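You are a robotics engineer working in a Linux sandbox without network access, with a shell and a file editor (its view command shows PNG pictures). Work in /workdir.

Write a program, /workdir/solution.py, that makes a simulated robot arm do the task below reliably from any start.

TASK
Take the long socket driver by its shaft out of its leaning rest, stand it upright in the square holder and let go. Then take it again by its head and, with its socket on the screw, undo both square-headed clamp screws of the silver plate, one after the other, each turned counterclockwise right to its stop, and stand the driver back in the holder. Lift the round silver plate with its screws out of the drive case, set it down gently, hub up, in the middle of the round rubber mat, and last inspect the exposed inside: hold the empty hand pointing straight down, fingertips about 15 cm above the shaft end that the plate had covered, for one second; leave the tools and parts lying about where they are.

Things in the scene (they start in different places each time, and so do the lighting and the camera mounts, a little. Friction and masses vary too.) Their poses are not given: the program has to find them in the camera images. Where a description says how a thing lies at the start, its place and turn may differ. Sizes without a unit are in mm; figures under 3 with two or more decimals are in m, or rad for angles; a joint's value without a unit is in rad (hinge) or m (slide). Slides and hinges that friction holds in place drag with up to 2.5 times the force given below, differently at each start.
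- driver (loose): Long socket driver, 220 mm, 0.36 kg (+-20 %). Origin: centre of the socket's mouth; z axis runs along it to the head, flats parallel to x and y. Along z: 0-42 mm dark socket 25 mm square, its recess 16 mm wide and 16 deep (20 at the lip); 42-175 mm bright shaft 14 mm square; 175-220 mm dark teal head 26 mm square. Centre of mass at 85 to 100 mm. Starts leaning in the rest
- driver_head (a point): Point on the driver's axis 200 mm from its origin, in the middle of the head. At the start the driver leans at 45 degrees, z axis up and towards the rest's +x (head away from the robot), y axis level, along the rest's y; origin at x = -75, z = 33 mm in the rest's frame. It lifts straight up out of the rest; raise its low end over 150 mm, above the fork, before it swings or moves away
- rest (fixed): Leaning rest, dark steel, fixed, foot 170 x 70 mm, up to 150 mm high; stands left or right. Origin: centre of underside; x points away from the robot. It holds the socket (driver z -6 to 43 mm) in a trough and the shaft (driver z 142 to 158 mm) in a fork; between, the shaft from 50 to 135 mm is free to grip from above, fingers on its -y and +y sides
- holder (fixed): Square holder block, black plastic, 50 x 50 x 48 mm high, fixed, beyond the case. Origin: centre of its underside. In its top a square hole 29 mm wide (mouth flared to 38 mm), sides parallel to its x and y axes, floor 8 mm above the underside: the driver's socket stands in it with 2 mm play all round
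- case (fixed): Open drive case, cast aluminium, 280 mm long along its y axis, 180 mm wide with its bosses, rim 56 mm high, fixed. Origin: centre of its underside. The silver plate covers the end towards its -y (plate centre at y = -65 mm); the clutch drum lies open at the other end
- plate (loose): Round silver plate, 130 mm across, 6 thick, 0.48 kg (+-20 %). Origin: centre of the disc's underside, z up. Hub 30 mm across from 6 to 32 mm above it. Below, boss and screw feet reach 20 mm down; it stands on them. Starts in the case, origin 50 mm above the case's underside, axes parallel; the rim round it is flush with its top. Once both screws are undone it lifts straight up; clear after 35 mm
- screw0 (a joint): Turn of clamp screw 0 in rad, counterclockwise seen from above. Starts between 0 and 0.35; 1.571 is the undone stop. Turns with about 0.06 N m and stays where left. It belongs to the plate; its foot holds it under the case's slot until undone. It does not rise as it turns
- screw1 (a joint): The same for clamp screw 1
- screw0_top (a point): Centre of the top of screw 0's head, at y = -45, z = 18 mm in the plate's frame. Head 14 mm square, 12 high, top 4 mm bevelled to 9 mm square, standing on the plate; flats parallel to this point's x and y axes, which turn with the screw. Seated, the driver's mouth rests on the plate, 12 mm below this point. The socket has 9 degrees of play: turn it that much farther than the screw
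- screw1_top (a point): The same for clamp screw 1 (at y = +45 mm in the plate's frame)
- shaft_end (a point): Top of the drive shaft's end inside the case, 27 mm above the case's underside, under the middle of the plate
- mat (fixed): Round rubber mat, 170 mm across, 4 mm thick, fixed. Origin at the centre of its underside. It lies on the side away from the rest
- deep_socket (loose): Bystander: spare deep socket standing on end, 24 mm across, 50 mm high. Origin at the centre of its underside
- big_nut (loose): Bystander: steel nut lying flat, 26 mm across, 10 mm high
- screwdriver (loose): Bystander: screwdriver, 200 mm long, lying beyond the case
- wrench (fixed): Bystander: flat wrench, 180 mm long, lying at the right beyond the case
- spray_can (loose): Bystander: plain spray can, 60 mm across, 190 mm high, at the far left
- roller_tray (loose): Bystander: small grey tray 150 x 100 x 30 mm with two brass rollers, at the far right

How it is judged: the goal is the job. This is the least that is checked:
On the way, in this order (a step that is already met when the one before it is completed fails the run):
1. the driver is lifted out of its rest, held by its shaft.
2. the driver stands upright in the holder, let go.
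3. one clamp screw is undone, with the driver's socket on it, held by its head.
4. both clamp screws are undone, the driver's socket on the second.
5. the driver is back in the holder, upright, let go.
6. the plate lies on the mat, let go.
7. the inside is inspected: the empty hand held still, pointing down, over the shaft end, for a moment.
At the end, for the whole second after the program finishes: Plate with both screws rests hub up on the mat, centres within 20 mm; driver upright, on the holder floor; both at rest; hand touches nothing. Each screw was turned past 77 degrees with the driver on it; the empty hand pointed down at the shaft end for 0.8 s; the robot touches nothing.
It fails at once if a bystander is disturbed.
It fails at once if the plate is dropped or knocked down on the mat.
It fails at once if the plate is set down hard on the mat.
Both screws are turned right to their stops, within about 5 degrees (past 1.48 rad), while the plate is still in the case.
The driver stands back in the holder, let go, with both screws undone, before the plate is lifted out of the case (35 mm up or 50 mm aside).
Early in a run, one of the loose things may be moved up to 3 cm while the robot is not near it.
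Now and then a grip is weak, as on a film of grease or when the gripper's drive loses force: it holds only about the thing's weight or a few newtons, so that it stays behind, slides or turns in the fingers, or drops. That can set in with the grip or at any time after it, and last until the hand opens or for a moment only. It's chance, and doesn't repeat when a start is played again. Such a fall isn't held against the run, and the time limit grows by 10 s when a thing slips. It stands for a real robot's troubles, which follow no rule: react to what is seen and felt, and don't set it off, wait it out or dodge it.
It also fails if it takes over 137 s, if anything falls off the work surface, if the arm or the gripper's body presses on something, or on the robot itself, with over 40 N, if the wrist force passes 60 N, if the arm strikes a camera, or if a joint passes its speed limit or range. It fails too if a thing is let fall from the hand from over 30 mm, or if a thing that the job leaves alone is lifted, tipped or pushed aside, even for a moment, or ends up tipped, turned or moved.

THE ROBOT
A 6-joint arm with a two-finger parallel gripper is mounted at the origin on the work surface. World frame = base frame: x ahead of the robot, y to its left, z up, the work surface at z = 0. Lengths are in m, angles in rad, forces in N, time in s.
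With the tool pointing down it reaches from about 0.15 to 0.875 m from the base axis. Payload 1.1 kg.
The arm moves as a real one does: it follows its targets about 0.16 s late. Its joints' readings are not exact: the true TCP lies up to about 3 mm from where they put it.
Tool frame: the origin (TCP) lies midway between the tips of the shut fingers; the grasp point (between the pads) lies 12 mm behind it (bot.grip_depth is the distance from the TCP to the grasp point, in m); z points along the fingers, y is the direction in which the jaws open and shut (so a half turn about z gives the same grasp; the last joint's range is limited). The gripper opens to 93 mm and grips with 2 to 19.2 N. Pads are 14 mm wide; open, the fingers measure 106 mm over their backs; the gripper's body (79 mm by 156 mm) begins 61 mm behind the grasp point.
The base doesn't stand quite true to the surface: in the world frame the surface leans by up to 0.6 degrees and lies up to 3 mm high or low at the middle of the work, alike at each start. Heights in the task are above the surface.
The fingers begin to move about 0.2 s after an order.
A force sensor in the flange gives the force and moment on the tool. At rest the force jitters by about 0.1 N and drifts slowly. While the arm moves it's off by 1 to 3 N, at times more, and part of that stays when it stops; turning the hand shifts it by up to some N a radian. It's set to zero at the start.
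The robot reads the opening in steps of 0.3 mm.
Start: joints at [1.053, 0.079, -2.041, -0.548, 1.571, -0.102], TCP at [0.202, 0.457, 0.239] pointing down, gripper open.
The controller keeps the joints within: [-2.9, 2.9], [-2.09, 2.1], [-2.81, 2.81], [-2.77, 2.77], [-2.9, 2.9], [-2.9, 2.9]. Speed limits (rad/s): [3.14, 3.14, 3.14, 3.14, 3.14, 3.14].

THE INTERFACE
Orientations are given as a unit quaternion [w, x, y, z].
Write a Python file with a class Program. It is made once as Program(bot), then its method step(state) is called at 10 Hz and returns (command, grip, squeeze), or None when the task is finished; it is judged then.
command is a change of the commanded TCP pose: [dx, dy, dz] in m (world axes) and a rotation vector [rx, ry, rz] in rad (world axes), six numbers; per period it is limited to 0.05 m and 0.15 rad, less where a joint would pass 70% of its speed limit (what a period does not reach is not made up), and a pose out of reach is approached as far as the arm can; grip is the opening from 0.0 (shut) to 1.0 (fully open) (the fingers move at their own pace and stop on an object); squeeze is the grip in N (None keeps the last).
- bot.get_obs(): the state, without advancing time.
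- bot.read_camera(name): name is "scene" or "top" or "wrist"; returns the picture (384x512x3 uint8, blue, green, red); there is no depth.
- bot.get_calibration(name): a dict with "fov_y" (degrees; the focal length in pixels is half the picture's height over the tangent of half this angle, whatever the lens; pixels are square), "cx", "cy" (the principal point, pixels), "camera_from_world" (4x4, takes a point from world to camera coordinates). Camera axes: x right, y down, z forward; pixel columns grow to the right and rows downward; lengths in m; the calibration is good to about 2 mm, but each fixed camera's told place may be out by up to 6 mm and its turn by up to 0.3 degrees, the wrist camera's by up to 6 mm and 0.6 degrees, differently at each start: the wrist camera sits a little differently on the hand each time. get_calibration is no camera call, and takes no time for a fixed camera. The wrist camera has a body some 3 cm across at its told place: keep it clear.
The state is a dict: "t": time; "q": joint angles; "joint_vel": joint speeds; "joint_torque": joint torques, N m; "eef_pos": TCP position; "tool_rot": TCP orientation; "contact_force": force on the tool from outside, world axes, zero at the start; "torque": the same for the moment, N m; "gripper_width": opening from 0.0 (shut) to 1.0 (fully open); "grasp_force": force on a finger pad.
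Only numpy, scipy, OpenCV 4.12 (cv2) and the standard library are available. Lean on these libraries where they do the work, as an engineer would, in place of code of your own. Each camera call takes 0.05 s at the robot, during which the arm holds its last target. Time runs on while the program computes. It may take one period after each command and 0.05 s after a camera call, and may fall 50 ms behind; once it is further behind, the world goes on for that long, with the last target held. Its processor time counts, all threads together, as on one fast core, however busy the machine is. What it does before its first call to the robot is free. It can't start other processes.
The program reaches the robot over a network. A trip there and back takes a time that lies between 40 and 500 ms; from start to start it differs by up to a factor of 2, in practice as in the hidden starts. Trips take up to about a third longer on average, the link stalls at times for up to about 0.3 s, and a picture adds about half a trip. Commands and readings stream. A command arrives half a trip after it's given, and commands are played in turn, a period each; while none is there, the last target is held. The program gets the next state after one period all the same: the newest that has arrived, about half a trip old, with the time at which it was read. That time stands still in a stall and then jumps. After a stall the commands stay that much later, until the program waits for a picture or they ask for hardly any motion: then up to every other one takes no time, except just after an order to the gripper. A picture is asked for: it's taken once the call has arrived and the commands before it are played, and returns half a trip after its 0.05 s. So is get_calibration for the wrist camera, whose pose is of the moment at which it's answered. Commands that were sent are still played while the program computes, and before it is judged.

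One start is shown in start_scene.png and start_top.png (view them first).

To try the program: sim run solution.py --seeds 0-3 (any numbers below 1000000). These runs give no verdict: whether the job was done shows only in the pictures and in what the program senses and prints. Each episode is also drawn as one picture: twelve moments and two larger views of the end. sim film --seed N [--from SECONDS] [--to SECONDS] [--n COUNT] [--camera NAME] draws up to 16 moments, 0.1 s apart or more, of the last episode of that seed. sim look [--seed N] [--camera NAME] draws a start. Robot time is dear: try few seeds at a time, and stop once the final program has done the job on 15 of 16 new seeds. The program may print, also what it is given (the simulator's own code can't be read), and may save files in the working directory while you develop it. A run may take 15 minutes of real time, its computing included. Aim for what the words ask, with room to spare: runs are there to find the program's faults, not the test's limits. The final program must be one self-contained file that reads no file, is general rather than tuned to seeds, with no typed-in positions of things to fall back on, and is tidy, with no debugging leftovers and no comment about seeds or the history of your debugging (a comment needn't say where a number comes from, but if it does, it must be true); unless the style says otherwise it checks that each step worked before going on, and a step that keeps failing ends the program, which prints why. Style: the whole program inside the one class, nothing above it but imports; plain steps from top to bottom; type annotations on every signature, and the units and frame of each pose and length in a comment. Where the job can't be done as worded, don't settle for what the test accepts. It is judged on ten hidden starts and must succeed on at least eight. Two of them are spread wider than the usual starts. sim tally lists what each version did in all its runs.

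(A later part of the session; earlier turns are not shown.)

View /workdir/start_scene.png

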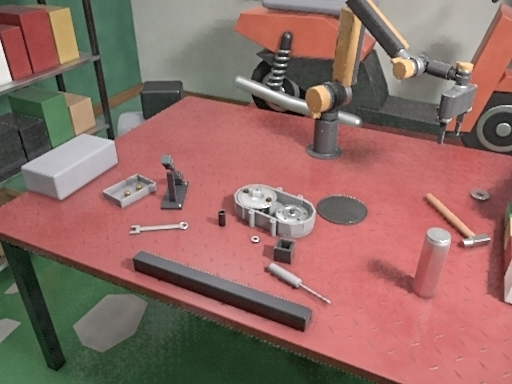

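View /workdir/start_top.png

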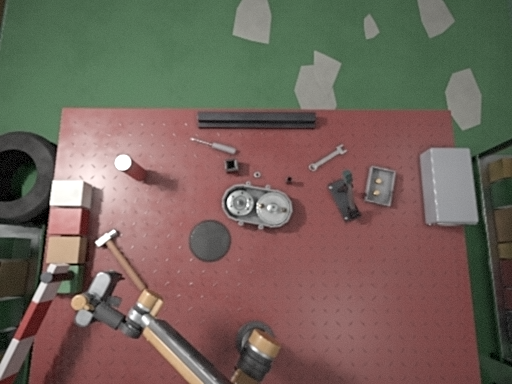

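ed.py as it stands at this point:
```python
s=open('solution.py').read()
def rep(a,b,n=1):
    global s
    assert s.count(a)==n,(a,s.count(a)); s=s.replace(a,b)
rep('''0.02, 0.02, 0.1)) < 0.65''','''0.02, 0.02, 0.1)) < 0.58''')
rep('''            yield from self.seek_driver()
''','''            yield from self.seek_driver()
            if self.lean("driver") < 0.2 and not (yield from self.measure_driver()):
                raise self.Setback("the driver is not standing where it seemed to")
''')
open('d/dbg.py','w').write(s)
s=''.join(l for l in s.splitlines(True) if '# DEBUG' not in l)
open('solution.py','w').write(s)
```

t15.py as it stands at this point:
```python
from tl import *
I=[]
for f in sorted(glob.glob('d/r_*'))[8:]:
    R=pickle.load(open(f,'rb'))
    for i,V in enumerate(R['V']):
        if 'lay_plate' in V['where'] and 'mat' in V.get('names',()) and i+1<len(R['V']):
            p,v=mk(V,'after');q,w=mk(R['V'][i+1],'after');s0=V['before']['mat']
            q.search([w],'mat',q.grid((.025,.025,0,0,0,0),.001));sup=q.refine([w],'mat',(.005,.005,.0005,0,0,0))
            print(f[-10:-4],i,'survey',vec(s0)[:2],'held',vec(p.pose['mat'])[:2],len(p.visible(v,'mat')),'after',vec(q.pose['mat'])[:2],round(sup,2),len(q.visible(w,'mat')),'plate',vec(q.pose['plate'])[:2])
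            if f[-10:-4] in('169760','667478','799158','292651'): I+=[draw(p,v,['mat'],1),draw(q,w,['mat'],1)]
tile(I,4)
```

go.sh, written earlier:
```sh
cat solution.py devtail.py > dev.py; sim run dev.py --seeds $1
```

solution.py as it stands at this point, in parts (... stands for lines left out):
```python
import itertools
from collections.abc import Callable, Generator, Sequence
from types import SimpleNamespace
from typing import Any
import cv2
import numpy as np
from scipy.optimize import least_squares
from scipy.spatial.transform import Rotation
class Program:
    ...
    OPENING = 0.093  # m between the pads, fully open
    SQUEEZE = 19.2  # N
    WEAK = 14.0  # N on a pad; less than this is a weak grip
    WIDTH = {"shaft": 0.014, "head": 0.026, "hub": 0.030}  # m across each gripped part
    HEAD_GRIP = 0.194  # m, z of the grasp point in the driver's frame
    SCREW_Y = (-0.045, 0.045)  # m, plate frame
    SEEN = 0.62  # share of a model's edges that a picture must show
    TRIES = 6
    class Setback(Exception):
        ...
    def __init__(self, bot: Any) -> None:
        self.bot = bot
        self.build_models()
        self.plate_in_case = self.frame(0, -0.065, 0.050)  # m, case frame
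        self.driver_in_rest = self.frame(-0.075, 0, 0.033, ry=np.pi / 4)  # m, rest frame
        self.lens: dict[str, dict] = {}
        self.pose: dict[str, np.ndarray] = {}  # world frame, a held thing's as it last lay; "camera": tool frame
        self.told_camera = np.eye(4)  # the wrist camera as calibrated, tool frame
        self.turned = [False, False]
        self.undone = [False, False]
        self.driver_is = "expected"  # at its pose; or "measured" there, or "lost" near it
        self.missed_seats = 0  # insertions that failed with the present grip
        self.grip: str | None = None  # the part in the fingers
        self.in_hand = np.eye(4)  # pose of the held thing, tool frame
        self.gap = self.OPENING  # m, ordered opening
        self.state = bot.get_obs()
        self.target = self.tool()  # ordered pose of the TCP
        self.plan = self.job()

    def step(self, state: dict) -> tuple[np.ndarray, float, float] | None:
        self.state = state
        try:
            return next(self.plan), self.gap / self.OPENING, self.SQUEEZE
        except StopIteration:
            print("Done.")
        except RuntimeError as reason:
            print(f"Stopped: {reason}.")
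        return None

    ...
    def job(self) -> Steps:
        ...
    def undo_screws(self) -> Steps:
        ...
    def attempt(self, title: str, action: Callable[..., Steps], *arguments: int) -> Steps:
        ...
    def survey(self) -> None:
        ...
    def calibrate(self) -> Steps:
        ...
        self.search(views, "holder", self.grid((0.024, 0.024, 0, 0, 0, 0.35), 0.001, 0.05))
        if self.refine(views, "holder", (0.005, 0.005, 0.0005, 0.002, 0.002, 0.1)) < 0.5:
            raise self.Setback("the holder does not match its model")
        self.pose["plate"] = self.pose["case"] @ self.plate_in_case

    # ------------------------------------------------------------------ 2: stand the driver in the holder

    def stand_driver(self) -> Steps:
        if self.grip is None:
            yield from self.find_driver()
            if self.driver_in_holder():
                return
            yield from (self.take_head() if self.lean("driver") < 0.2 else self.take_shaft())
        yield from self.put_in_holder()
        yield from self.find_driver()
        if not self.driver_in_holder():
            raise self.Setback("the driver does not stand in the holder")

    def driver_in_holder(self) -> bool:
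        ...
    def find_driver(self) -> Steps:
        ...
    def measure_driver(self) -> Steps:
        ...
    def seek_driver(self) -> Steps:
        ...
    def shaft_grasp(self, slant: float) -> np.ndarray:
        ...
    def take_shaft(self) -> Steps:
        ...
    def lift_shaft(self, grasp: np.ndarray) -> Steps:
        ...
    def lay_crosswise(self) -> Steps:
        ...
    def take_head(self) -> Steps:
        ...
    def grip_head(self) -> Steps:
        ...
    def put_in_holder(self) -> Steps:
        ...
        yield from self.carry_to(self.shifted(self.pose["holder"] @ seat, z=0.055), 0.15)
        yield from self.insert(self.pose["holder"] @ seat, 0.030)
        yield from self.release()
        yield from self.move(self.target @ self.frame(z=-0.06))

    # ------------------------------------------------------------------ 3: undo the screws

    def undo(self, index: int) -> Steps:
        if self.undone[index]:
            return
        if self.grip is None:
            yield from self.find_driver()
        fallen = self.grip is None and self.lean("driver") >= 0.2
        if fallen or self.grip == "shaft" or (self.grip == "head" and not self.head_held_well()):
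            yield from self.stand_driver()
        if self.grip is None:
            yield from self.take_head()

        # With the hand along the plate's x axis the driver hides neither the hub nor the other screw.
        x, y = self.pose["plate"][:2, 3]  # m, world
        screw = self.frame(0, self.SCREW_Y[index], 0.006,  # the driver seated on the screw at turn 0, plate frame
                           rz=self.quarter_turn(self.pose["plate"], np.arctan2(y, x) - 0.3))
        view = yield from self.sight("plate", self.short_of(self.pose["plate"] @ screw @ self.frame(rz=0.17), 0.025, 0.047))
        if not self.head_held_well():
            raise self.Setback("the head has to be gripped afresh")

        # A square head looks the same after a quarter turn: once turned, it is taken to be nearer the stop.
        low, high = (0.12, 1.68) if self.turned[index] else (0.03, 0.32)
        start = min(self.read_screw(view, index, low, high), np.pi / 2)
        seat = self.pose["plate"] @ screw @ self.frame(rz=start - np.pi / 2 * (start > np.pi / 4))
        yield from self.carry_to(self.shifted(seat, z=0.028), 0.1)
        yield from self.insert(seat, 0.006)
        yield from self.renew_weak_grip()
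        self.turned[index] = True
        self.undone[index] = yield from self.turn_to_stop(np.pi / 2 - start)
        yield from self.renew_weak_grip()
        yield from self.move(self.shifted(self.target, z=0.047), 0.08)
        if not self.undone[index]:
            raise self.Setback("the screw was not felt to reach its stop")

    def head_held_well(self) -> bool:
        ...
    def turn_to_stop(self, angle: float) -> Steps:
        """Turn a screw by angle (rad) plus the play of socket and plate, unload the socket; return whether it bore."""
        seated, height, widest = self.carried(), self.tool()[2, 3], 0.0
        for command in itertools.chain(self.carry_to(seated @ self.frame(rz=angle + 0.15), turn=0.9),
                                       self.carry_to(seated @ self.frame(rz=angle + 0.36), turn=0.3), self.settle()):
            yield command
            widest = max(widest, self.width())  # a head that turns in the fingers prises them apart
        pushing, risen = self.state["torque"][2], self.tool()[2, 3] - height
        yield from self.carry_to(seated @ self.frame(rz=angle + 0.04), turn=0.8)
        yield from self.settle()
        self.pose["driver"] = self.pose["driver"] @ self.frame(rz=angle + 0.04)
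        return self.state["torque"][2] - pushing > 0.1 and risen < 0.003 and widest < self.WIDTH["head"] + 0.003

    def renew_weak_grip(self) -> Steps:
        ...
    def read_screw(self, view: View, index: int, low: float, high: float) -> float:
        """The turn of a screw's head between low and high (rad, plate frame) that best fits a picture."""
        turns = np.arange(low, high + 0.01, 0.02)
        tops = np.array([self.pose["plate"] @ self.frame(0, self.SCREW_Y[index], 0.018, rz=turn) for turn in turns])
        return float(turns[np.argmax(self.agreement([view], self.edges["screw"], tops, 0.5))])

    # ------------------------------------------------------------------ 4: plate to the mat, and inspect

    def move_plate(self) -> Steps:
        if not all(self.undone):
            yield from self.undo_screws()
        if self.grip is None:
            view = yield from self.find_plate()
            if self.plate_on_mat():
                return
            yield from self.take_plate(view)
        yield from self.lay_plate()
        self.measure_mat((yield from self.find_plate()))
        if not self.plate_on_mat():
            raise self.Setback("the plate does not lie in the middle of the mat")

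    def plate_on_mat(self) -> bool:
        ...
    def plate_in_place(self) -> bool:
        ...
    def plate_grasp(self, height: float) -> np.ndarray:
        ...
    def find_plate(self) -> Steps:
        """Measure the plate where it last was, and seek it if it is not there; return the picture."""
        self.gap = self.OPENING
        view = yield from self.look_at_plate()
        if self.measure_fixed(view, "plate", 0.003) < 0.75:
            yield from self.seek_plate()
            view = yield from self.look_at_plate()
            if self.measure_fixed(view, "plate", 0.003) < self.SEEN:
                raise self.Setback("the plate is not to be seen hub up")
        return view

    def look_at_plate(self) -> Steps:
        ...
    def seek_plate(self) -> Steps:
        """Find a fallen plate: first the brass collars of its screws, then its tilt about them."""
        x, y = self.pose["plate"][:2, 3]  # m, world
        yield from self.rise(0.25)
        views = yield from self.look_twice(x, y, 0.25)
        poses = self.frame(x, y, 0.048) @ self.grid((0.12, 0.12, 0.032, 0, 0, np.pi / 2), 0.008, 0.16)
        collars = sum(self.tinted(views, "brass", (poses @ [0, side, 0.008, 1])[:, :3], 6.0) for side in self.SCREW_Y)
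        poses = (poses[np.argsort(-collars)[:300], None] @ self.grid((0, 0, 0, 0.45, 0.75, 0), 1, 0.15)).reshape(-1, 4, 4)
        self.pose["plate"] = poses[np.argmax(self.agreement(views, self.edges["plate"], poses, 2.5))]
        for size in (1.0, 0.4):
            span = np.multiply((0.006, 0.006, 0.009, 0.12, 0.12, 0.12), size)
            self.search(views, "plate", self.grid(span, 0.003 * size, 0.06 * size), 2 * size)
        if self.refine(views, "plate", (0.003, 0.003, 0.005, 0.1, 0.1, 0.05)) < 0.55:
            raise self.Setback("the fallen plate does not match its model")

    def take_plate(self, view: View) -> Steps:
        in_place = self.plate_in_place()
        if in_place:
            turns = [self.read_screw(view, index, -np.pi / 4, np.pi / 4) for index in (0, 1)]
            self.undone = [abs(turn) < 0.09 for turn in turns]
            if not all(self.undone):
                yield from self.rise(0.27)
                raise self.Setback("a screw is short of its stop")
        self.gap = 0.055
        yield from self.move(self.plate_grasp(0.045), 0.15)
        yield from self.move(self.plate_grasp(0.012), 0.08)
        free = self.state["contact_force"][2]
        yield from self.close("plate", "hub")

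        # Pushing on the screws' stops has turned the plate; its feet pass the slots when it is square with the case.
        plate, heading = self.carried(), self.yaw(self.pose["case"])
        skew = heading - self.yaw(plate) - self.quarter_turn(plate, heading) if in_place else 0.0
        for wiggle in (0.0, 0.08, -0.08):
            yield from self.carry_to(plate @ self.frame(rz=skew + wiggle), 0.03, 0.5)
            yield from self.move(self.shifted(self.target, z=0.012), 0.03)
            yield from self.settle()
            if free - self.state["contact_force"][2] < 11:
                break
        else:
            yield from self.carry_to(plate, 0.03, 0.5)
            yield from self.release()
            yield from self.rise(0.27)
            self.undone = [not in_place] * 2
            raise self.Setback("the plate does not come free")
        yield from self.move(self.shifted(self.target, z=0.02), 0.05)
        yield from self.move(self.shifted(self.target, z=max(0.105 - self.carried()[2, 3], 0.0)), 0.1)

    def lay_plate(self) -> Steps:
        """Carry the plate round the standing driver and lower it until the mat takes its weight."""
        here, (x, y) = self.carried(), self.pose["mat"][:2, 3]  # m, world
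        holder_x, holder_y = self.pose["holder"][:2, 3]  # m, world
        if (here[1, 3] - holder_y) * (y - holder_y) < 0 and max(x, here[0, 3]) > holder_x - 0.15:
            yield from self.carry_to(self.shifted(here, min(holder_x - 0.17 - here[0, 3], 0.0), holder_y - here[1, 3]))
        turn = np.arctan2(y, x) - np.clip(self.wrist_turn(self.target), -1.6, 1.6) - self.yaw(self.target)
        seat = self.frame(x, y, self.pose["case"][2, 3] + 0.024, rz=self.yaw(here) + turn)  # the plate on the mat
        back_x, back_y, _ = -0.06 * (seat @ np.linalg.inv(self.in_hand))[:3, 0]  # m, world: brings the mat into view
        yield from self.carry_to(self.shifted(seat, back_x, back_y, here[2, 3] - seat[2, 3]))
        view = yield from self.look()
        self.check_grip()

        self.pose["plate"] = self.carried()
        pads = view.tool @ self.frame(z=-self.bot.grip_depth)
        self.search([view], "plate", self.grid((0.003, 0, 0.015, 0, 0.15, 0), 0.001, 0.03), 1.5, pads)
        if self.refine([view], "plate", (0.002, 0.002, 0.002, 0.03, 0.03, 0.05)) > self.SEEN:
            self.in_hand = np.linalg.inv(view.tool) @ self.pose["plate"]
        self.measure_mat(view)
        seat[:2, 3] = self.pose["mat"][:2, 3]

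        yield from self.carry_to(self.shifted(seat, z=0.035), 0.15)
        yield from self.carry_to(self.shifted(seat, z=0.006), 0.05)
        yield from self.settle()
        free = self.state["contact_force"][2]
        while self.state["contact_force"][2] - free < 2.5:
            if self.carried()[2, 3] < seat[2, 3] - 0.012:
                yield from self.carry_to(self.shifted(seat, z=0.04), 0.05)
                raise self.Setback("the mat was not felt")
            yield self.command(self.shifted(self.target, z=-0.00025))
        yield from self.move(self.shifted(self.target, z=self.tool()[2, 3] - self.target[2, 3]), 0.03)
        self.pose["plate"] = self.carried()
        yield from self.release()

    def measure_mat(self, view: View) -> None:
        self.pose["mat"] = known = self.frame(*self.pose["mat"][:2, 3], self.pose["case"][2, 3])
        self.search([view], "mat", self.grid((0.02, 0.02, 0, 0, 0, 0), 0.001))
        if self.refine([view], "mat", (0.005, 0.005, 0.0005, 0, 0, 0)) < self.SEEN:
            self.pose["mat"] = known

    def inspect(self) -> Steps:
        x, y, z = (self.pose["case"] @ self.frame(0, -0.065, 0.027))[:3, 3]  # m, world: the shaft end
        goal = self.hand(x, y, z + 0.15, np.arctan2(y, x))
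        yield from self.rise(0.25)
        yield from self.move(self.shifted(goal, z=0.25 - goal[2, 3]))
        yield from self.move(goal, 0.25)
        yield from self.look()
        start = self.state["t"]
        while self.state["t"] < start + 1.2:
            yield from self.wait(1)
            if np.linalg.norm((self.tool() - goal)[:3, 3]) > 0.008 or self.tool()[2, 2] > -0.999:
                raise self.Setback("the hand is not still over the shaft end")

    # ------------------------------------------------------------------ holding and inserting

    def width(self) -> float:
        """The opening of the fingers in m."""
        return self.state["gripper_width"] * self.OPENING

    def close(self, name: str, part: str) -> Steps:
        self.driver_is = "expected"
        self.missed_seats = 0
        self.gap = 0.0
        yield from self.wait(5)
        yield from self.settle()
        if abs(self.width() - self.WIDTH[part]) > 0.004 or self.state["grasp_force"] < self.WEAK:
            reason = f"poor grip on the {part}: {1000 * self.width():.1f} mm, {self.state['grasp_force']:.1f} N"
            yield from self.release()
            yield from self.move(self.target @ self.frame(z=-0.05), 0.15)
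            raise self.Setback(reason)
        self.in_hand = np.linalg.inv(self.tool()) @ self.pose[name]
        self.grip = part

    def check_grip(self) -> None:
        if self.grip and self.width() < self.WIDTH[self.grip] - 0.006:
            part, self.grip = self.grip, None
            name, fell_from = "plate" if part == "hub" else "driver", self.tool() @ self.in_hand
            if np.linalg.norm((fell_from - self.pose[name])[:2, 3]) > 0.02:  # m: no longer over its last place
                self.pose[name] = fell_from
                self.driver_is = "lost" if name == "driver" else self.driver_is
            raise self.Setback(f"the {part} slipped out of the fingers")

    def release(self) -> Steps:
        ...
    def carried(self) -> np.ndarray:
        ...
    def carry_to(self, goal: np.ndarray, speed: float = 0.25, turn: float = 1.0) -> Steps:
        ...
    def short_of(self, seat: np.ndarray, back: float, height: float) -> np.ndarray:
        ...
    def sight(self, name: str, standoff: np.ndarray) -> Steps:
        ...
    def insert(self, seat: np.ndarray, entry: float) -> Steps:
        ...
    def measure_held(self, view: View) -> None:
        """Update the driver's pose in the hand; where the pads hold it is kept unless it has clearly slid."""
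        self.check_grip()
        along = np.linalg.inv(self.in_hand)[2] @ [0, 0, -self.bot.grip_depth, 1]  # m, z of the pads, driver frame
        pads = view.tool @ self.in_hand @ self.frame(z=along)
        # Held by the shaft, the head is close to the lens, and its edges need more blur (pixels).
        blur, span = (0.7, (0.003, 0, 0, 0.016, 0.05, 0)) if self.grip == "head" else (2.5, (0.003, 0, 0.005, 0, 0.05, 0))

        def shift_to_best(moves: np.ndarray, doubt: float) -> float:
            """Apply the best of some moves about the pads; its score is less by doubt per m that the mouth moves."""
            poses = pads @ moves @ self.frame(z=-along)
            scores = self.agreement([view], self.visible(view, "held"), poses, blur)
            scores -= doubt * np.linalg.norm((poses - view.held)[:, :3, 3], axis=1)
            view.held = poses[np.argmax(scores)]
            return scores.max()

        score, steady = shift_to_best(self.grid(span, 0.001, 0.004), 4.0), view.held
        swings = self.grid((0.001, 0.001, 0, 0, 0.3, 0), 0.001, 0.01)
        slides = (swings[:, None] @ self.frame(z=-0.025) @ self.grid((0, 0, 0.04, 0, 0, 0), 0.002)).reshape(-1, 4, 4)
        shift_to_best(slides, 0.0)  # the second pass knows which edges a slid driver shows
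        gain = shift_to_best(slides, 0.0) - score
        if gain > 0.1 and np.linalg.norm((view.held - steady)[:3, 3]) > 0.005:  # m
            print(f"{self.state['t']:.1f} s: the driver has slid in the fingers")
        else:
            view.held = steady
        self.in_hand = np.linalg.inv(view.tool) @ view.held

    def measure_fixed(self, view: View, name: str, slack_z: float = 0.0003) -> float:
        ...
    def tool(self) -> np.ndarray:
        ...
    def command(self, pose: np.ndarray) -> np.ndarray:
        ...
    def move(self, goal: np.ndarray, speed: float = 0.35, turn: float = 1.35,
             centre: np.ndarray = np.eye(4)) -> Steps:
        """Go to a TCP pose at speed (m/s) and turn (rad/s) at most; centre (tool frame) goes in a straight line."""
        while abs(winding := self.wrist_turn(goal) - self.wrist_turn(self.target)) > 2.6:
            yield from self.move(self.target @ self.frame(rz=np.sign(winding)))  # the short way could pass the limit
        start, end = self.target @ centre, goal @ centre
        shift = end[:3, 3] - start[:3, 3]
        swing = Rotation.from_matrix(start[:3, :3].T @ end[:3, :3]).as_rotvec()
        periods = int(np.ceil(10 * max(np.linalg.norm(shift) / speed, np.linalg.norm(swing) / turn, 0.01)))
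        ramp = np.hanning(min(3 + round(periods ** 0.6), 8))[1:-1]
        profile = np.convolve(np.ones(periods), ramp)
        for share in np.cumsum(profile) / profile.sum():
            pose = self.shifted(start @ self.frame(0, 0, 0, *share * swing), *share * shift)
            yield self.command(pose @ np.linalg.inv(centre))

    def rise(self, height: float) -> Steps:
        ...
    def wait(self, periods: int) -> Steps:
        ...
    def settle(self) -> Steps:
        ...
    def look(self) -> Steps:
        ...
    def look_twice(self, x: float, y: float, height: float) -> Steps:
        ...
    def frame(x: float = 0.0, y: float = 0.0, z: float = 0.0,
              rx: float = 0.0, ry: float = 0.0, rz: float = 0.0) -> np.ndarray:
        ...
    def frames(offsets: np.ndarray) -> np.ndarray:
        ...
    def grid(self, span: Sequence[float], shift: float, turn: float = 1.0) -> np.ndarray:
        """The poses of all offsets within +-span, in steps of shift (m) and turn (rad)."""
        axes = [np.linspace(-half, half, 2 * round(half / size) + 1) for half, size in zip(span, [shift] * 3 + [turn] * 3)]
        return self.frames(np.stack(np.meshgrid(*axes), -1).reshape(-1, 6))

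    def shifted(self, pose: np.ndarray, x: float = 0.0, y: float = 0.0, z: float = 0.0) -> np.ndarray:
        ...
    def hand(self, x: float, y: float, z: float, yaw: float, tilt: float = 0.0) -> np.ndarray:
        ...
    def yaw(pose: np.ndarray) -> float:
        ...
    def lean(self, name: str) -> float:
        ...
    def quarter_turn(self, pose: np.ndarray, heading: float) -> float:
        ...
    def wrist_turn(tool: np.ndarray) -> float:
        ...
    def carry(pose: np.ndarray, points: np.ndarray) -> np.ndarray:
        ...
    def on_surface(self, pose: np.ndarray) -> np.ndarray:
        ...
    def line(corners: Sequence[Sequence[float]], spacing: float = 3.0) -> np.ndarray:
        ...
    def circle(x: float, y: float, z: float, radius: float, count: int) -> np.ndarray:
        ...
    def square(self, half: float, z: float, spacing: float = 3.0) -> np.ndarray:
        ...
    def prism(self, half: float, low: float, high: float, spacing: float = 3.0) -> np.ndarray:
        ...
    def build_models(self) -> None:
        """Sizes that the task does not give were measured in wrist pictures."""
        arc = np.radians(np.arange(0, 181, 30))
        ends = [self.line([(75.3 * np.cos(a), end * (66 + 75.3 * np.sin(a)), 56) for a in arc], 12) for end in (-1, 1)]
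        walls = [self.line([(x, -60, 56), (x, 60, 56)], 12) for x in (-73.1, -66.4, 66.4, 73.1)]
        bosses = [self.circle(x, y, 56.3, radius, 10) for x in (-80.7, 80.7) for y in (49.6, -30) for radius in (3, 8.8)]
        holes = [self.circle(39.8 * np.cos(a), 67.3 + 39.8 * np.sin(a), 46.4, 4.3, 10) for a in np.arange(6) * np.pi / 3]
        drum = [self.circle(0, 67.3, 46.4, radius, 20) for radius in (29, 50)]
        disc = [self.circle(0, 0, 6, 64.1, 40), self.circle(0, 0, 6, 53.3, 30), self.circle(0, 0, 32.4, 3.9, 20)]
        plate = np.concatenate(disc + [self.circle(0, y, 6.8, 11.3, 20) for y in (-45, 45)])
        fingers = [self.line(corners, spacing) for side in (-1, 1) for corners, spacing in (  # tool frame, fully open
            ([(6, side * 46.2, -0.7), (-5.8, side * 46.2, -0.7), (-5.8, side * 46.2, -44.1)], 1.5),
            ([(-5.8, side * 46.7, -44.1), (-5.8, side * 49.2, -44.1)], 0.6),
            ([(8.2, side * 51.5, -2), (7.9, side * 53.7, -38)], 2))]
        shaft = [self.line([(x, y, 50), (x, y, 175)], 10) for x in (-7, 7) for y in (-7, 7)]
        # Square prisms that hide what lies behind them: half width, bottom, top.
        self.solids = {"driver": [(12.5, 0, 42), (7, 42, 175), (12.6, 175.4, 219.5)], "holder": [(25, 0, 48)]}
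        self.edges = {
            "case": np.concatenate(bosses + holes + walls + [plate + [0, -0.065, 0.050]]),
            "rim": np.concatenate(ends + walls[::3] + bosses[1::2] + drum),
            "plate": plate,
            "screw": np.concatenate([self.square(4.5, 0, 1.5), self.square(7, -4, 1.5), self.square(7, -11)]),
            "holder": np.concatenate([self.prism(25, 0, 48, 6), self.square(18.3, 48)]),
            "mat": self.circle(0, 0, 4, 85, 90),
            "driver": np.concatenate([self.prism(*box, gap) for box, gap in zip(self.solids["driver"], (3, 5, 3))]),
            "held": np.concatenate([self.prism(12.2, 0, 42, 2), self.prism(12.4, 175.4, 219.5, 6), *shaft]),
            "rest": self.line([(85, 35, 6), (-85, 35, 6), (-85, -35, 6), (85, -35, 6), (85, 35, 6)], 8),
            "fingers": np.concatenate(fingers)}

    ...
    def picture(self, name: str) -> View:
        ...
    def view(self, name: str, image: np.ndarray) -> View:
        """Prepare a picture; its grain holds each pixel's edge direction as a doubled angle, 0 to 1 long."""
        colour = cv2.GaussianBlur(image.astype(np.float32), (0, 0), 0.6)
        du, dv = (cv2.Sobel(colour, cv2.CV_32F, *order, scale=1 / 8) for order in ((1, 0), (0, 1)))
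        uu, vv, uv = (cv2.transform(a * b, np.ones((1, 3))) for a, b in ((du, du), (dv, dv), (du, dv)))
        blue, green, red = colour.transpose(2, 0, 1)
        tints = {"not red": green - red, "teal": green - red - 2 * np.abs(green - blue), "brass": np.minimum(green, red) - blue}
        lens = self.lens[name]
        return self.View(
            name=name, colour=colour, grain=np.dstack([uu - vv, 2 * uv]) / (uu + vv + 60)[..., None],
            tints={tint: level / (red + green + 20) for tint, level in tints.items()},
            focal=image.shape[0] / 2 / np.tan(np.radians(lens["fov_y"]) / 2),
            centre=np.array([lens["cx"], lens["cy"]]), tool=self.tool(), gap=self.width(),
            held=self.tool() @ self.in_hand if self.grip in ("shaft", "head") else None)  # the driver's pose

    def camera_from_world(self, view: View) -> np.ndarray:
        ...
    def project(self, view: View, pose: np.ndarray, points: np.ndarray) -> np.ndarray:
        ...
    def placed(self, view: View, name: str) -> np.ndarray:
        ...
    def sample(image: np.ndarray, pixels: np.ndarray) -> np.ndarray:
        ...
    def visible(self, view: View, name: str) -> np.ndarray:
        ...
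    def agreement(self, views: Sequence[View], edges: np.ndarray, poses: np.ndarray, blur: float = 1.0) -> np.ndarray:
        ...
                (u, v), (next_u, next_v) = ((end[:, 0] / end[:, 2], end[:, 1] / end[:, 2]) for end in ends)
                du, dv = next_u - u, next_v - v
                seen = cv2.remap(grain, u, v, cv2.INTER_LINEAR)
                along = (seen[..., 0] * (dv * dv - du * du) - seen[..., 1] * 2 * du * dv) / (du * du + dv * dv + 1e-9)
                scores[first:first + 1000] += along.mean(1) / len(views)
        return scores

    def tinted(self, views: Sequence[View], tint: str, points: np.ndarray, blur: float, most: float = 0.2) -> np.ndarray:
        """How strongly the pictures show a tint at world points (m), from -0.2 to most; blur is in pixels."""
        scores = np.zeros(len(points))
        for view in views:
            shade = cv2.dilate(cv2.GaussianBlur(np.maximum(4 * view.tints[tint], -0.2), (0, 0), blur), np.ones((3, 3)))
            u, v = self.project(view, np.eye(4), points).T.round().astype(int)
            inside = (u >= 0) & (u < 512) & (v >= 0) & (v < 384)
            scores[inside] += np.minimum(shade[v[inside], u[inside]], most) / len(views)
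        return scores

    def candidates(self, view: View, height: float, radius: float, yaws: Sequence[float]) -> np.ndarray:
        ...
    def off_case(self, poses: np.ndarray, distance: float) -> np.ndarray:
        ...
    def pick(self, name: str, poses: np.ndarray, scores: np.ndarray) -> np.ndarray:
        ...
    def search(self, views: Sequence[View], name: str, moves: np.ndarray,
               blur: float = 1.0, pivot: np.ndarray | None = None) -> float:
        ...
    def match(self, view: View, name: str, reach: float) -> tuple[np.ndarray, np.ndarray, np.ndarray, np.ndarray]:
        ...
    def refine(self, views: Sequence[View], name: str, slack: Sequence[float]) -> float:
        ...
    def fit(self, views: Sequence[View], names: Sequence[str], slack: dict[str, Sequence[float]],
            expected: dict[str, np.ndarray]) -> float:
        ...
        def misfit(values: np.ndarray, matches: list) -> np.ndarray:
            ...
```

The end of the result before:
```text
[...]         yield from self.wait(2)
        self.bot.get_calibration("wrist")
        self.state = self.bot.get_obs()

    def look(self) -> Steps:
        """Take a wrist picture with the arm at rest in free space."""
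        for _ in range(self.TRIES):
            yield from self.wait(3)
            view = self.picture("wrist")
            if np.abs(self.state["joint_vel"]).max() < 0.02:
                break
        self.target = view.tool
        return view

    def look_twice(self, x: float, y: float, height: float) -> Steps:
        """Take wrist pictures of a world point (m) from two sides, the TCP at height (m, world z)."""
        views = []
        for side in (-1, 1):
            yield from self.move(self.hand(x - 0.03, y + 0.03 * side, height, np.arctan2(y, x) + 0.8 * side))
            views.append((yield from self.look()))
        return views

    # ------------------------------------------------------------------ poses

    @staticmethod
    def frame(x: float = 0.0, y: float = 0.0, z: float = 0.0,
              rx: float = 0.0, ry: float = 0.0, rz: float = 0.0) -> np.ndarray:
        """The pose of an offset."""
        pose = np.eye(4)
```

```bash
cd /workdir && cat > ed.py <<'E'
s=open('solution.py').read()
def rep(a,b,n=1):
    global s
    assert s.count(a)==n,(a,s.count(a)); s=s.replace(a,b)
rep('self.wrist_turn(self.target)) > 2.6:','self.wrist_turn(self.target)) > 2.9:')
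rep('the wrist camera as calibrated, tool frame','the wrist camera where the robot says it is, tool frame')
rep('''        self.measure_mat((yield from self.find_plate()))
''','''        yield from self.find_plate()
''')
rep('''                raise self.Setback("the plate is not to be seen hub up")
''','''                raise self.Setback("the plate is not to be seen hub up")
        if np.linalg.norm((self.pose["plate"] - self.pose["mat"])[:2, 3]) < 0.05:  # m
            self.measure_mat(view)
''')
rep('pushing > 0.1 and','pushing > 0.07 and')
rep('''        back_x, back_y, _ = -0.06 * (seat @ np.linalg.inv(self.in_hand))[:3, 0]  # m, world: brings the mat into view
        yield from self.carry_to(self.shifted(seat, back_x, back_y, here[2, 3] - seat[2, 3]))
''','''        yield from self.carry_to(self.short_of(seat, 0.06, here[2, 3] - seat[2, 3]))  # where the mat is in view
''')
rep('''        view = yield from self.sight("plate", self.short_of(self.pose["plate"] @ screw @ self.frame(rz=0.17), 0.025, 0.047))
''','''        standoff = self.short_of(self.pose["plate"] @ screw @ self.frame(rz=0.17), 0.025, 0.047)
        view = yield from self.sight("plate", standoff)
''')
rep('''        poses = (poses[np.argsort(-collars)[:300], None] @ self.grid((0, 0, 0, 0.45, 0.75, 0), 1, 0.15)).reshape(-1, 4, 4)
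''','''        tilts = self.grid((0, 0, 0, 0.45, 0.75, 0), 1.0, 0.15)
        poses = (poses[np.argsort(-collars)[:300], None] @ tilts).reshape(-1, 4, 4)
''')
rep('''        # Held by the shaft, the head is close to the lens, and its edges need more blur (pixels).
        blur, span = (0.7, (0.003, 0, 0, 0.016, 0.05, 0)) if self.grip == "head" else (2.5, (0.003, 0, 0.005, 0, 0.05, 0))
''','''        blur = 0.7 if self.grip == "head" else 2.5  # pixels; held by the shaft, the head is close to the lens
        span = (0.003, 0, 0, 0.016, 0.05, 0) if self.grip == "head" else (0.003, 0, 0.005, 0, 0.05, 0)  # an offset
''')
rep('''        axes = [np.linspace(-half, half, 2 * round(half / size) + 1) for half, size in zip(span, [shift] * 3 + [turn] * 3)]
''','''        sizes = [shift] * 3 + [turn] * 3
        axes = [np.linspace(-half, half, 2 * round(half / size) + 1) for half, size in zip(span, sizes)]
''')
rep('''        bosses = [self.circle(x, y, 56.3, radius, 10) for x in (-80.7, 80.7) for y in (49.6, -30) for radius in (3, 8.8)]
        holes = [self.circle(39.8 * np.cos(a), 67.3 + 39.8 * np.sin(a), 46.4, 4.3, 10) for a in np.arange(6) * np.pi / 3]
''','''        bosses = [self.circle(x, y, 56.3, radius, 10)
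                  for x in (-80.7, 80.7) for y in (49.6, -30) for radius in (3, 8.8)]
        holes = [self.circle(39.8 * np.cos(a), 67.3 + 39.8 * np.sin(a), 46.4, 4.3, 10)
                 for a in np.arange(6) * np.pi / 3]
''')
rep('''2 * np.abs(green - blue), "brass"''','''2 * np.abs(green - blue),
                 "brass"''')
rep('''points: np.ndarray, blur: float, most: float = 0.2) -> np.ndarray:''','''points: np.ndarray, blur: float,
               most: float = 0.2) -> np.ndarray:''')
rep('''    def step(self, state: dict) -> tuple[np.ndarray, float, float] | None:
''','''    def step(self, state: dict) -> tuple[np.ndarray, float, float] | None:
        """Advance the job by one period."""
''')
rep('''    def stand_driver(self) -> Steps:
''','''    def stand_driver(self) -> Steps:
        """Bring the driver from wherever it is into the holder, and see that it stands there."""
''')
rep('''    def undo(self, index: int) -> Steps:
''','''    def undo(self, index: int) -> Steps:
        """Seat the socket on a screw, turn it to its stop and lift the driver off."""
''')
rep('''    def move_plate(self) -> Steps:
''','''    def move_plate(self) -> Steps:
        """Bring the plate from wherever it is onto the mat, and see that it lies in the middle."""
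''')
rep('''    def take_plate(self, view: View) -> Steps:
''','''    def take_plate(self, view: View) -> Steps:
        """Check in the picture that both screws are at their stops, then lift the plate by its hub."""
''')
rep('''    def inspect(self) -> Steps:
''','''    def inspect(self) -> Steps:
        """Hold the empty hand still for over a second, pointing down, 15 cm above the shaft end."""
''')
rep('''    def close(self, name: str, part: str) -> Steps:
''','''    def close(self, name: str, part: str) -> Steps:
        """Shut the fingers on a thing's part and check the grip's width and force."""
''')
rep('''    def check_grip(self) -> None:
''','''    def check_grip(self) -> None:
        """Raise a setback if the fingers have shut on nothing."""
''')
rep('''# Square prisms that hide what lies behind them: half width, bottom, top.''','''# Square prisms that hide what lies behind them: half width, bottom, top (mm).''')
rep('''            "held": np.concatenate([self.prism(12.2''','''            # The driver in the hand, with most points on the socket, whose place matters most.
            "held": np.concatenate([self.prism(12.2''')
open('solution.py','w').write(s)
E
python3 ed.py; awk 'length>120{print FILENAME":"FNR": "length}' solution.py; python3 -c "import solution"; ls inj; sh go.sh 33-34; python3 t15.py | tail -2
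```

```text
seed 33: ran (88.93 s, 1.06 s of it while the program computed)
  peaks (forces smoothed over 0.04 s; joint_speed as a share of its limit): {'wrist_N': 12.83, 'joint_speed': 0.67}
  printed:
    d/r_1799216941794937.pkl
    Done.
seed 34: ran (86.84 s, 1.02 s of it while the program computed)
  peaks (forces smoothed over 0.04 s; joint_speed as a share of its limit): {'wrist_N': 15.18, 'joint_speed': 0.66}
  printed:
    d/r_1799216941819021.pkl
    Done.
seed 33 drawn, picture: /workdir/pics/film_45_33.png
seed 34 drawn, picture: /workdir/pics/film_45_34.png
2 run
794937 12 survey [ 502. -244.] held [ 504.86 -241.53] 39 after [ 504.91 -240.42] 0.95 65 plate [ 505.81 -241.76]
819021 12 survey [ 442. -274.] held [ 442.34 -265.  ] 37 after [ 441.78 -263.88] 0.92 64 plate [ 442.75 -264.72]
```

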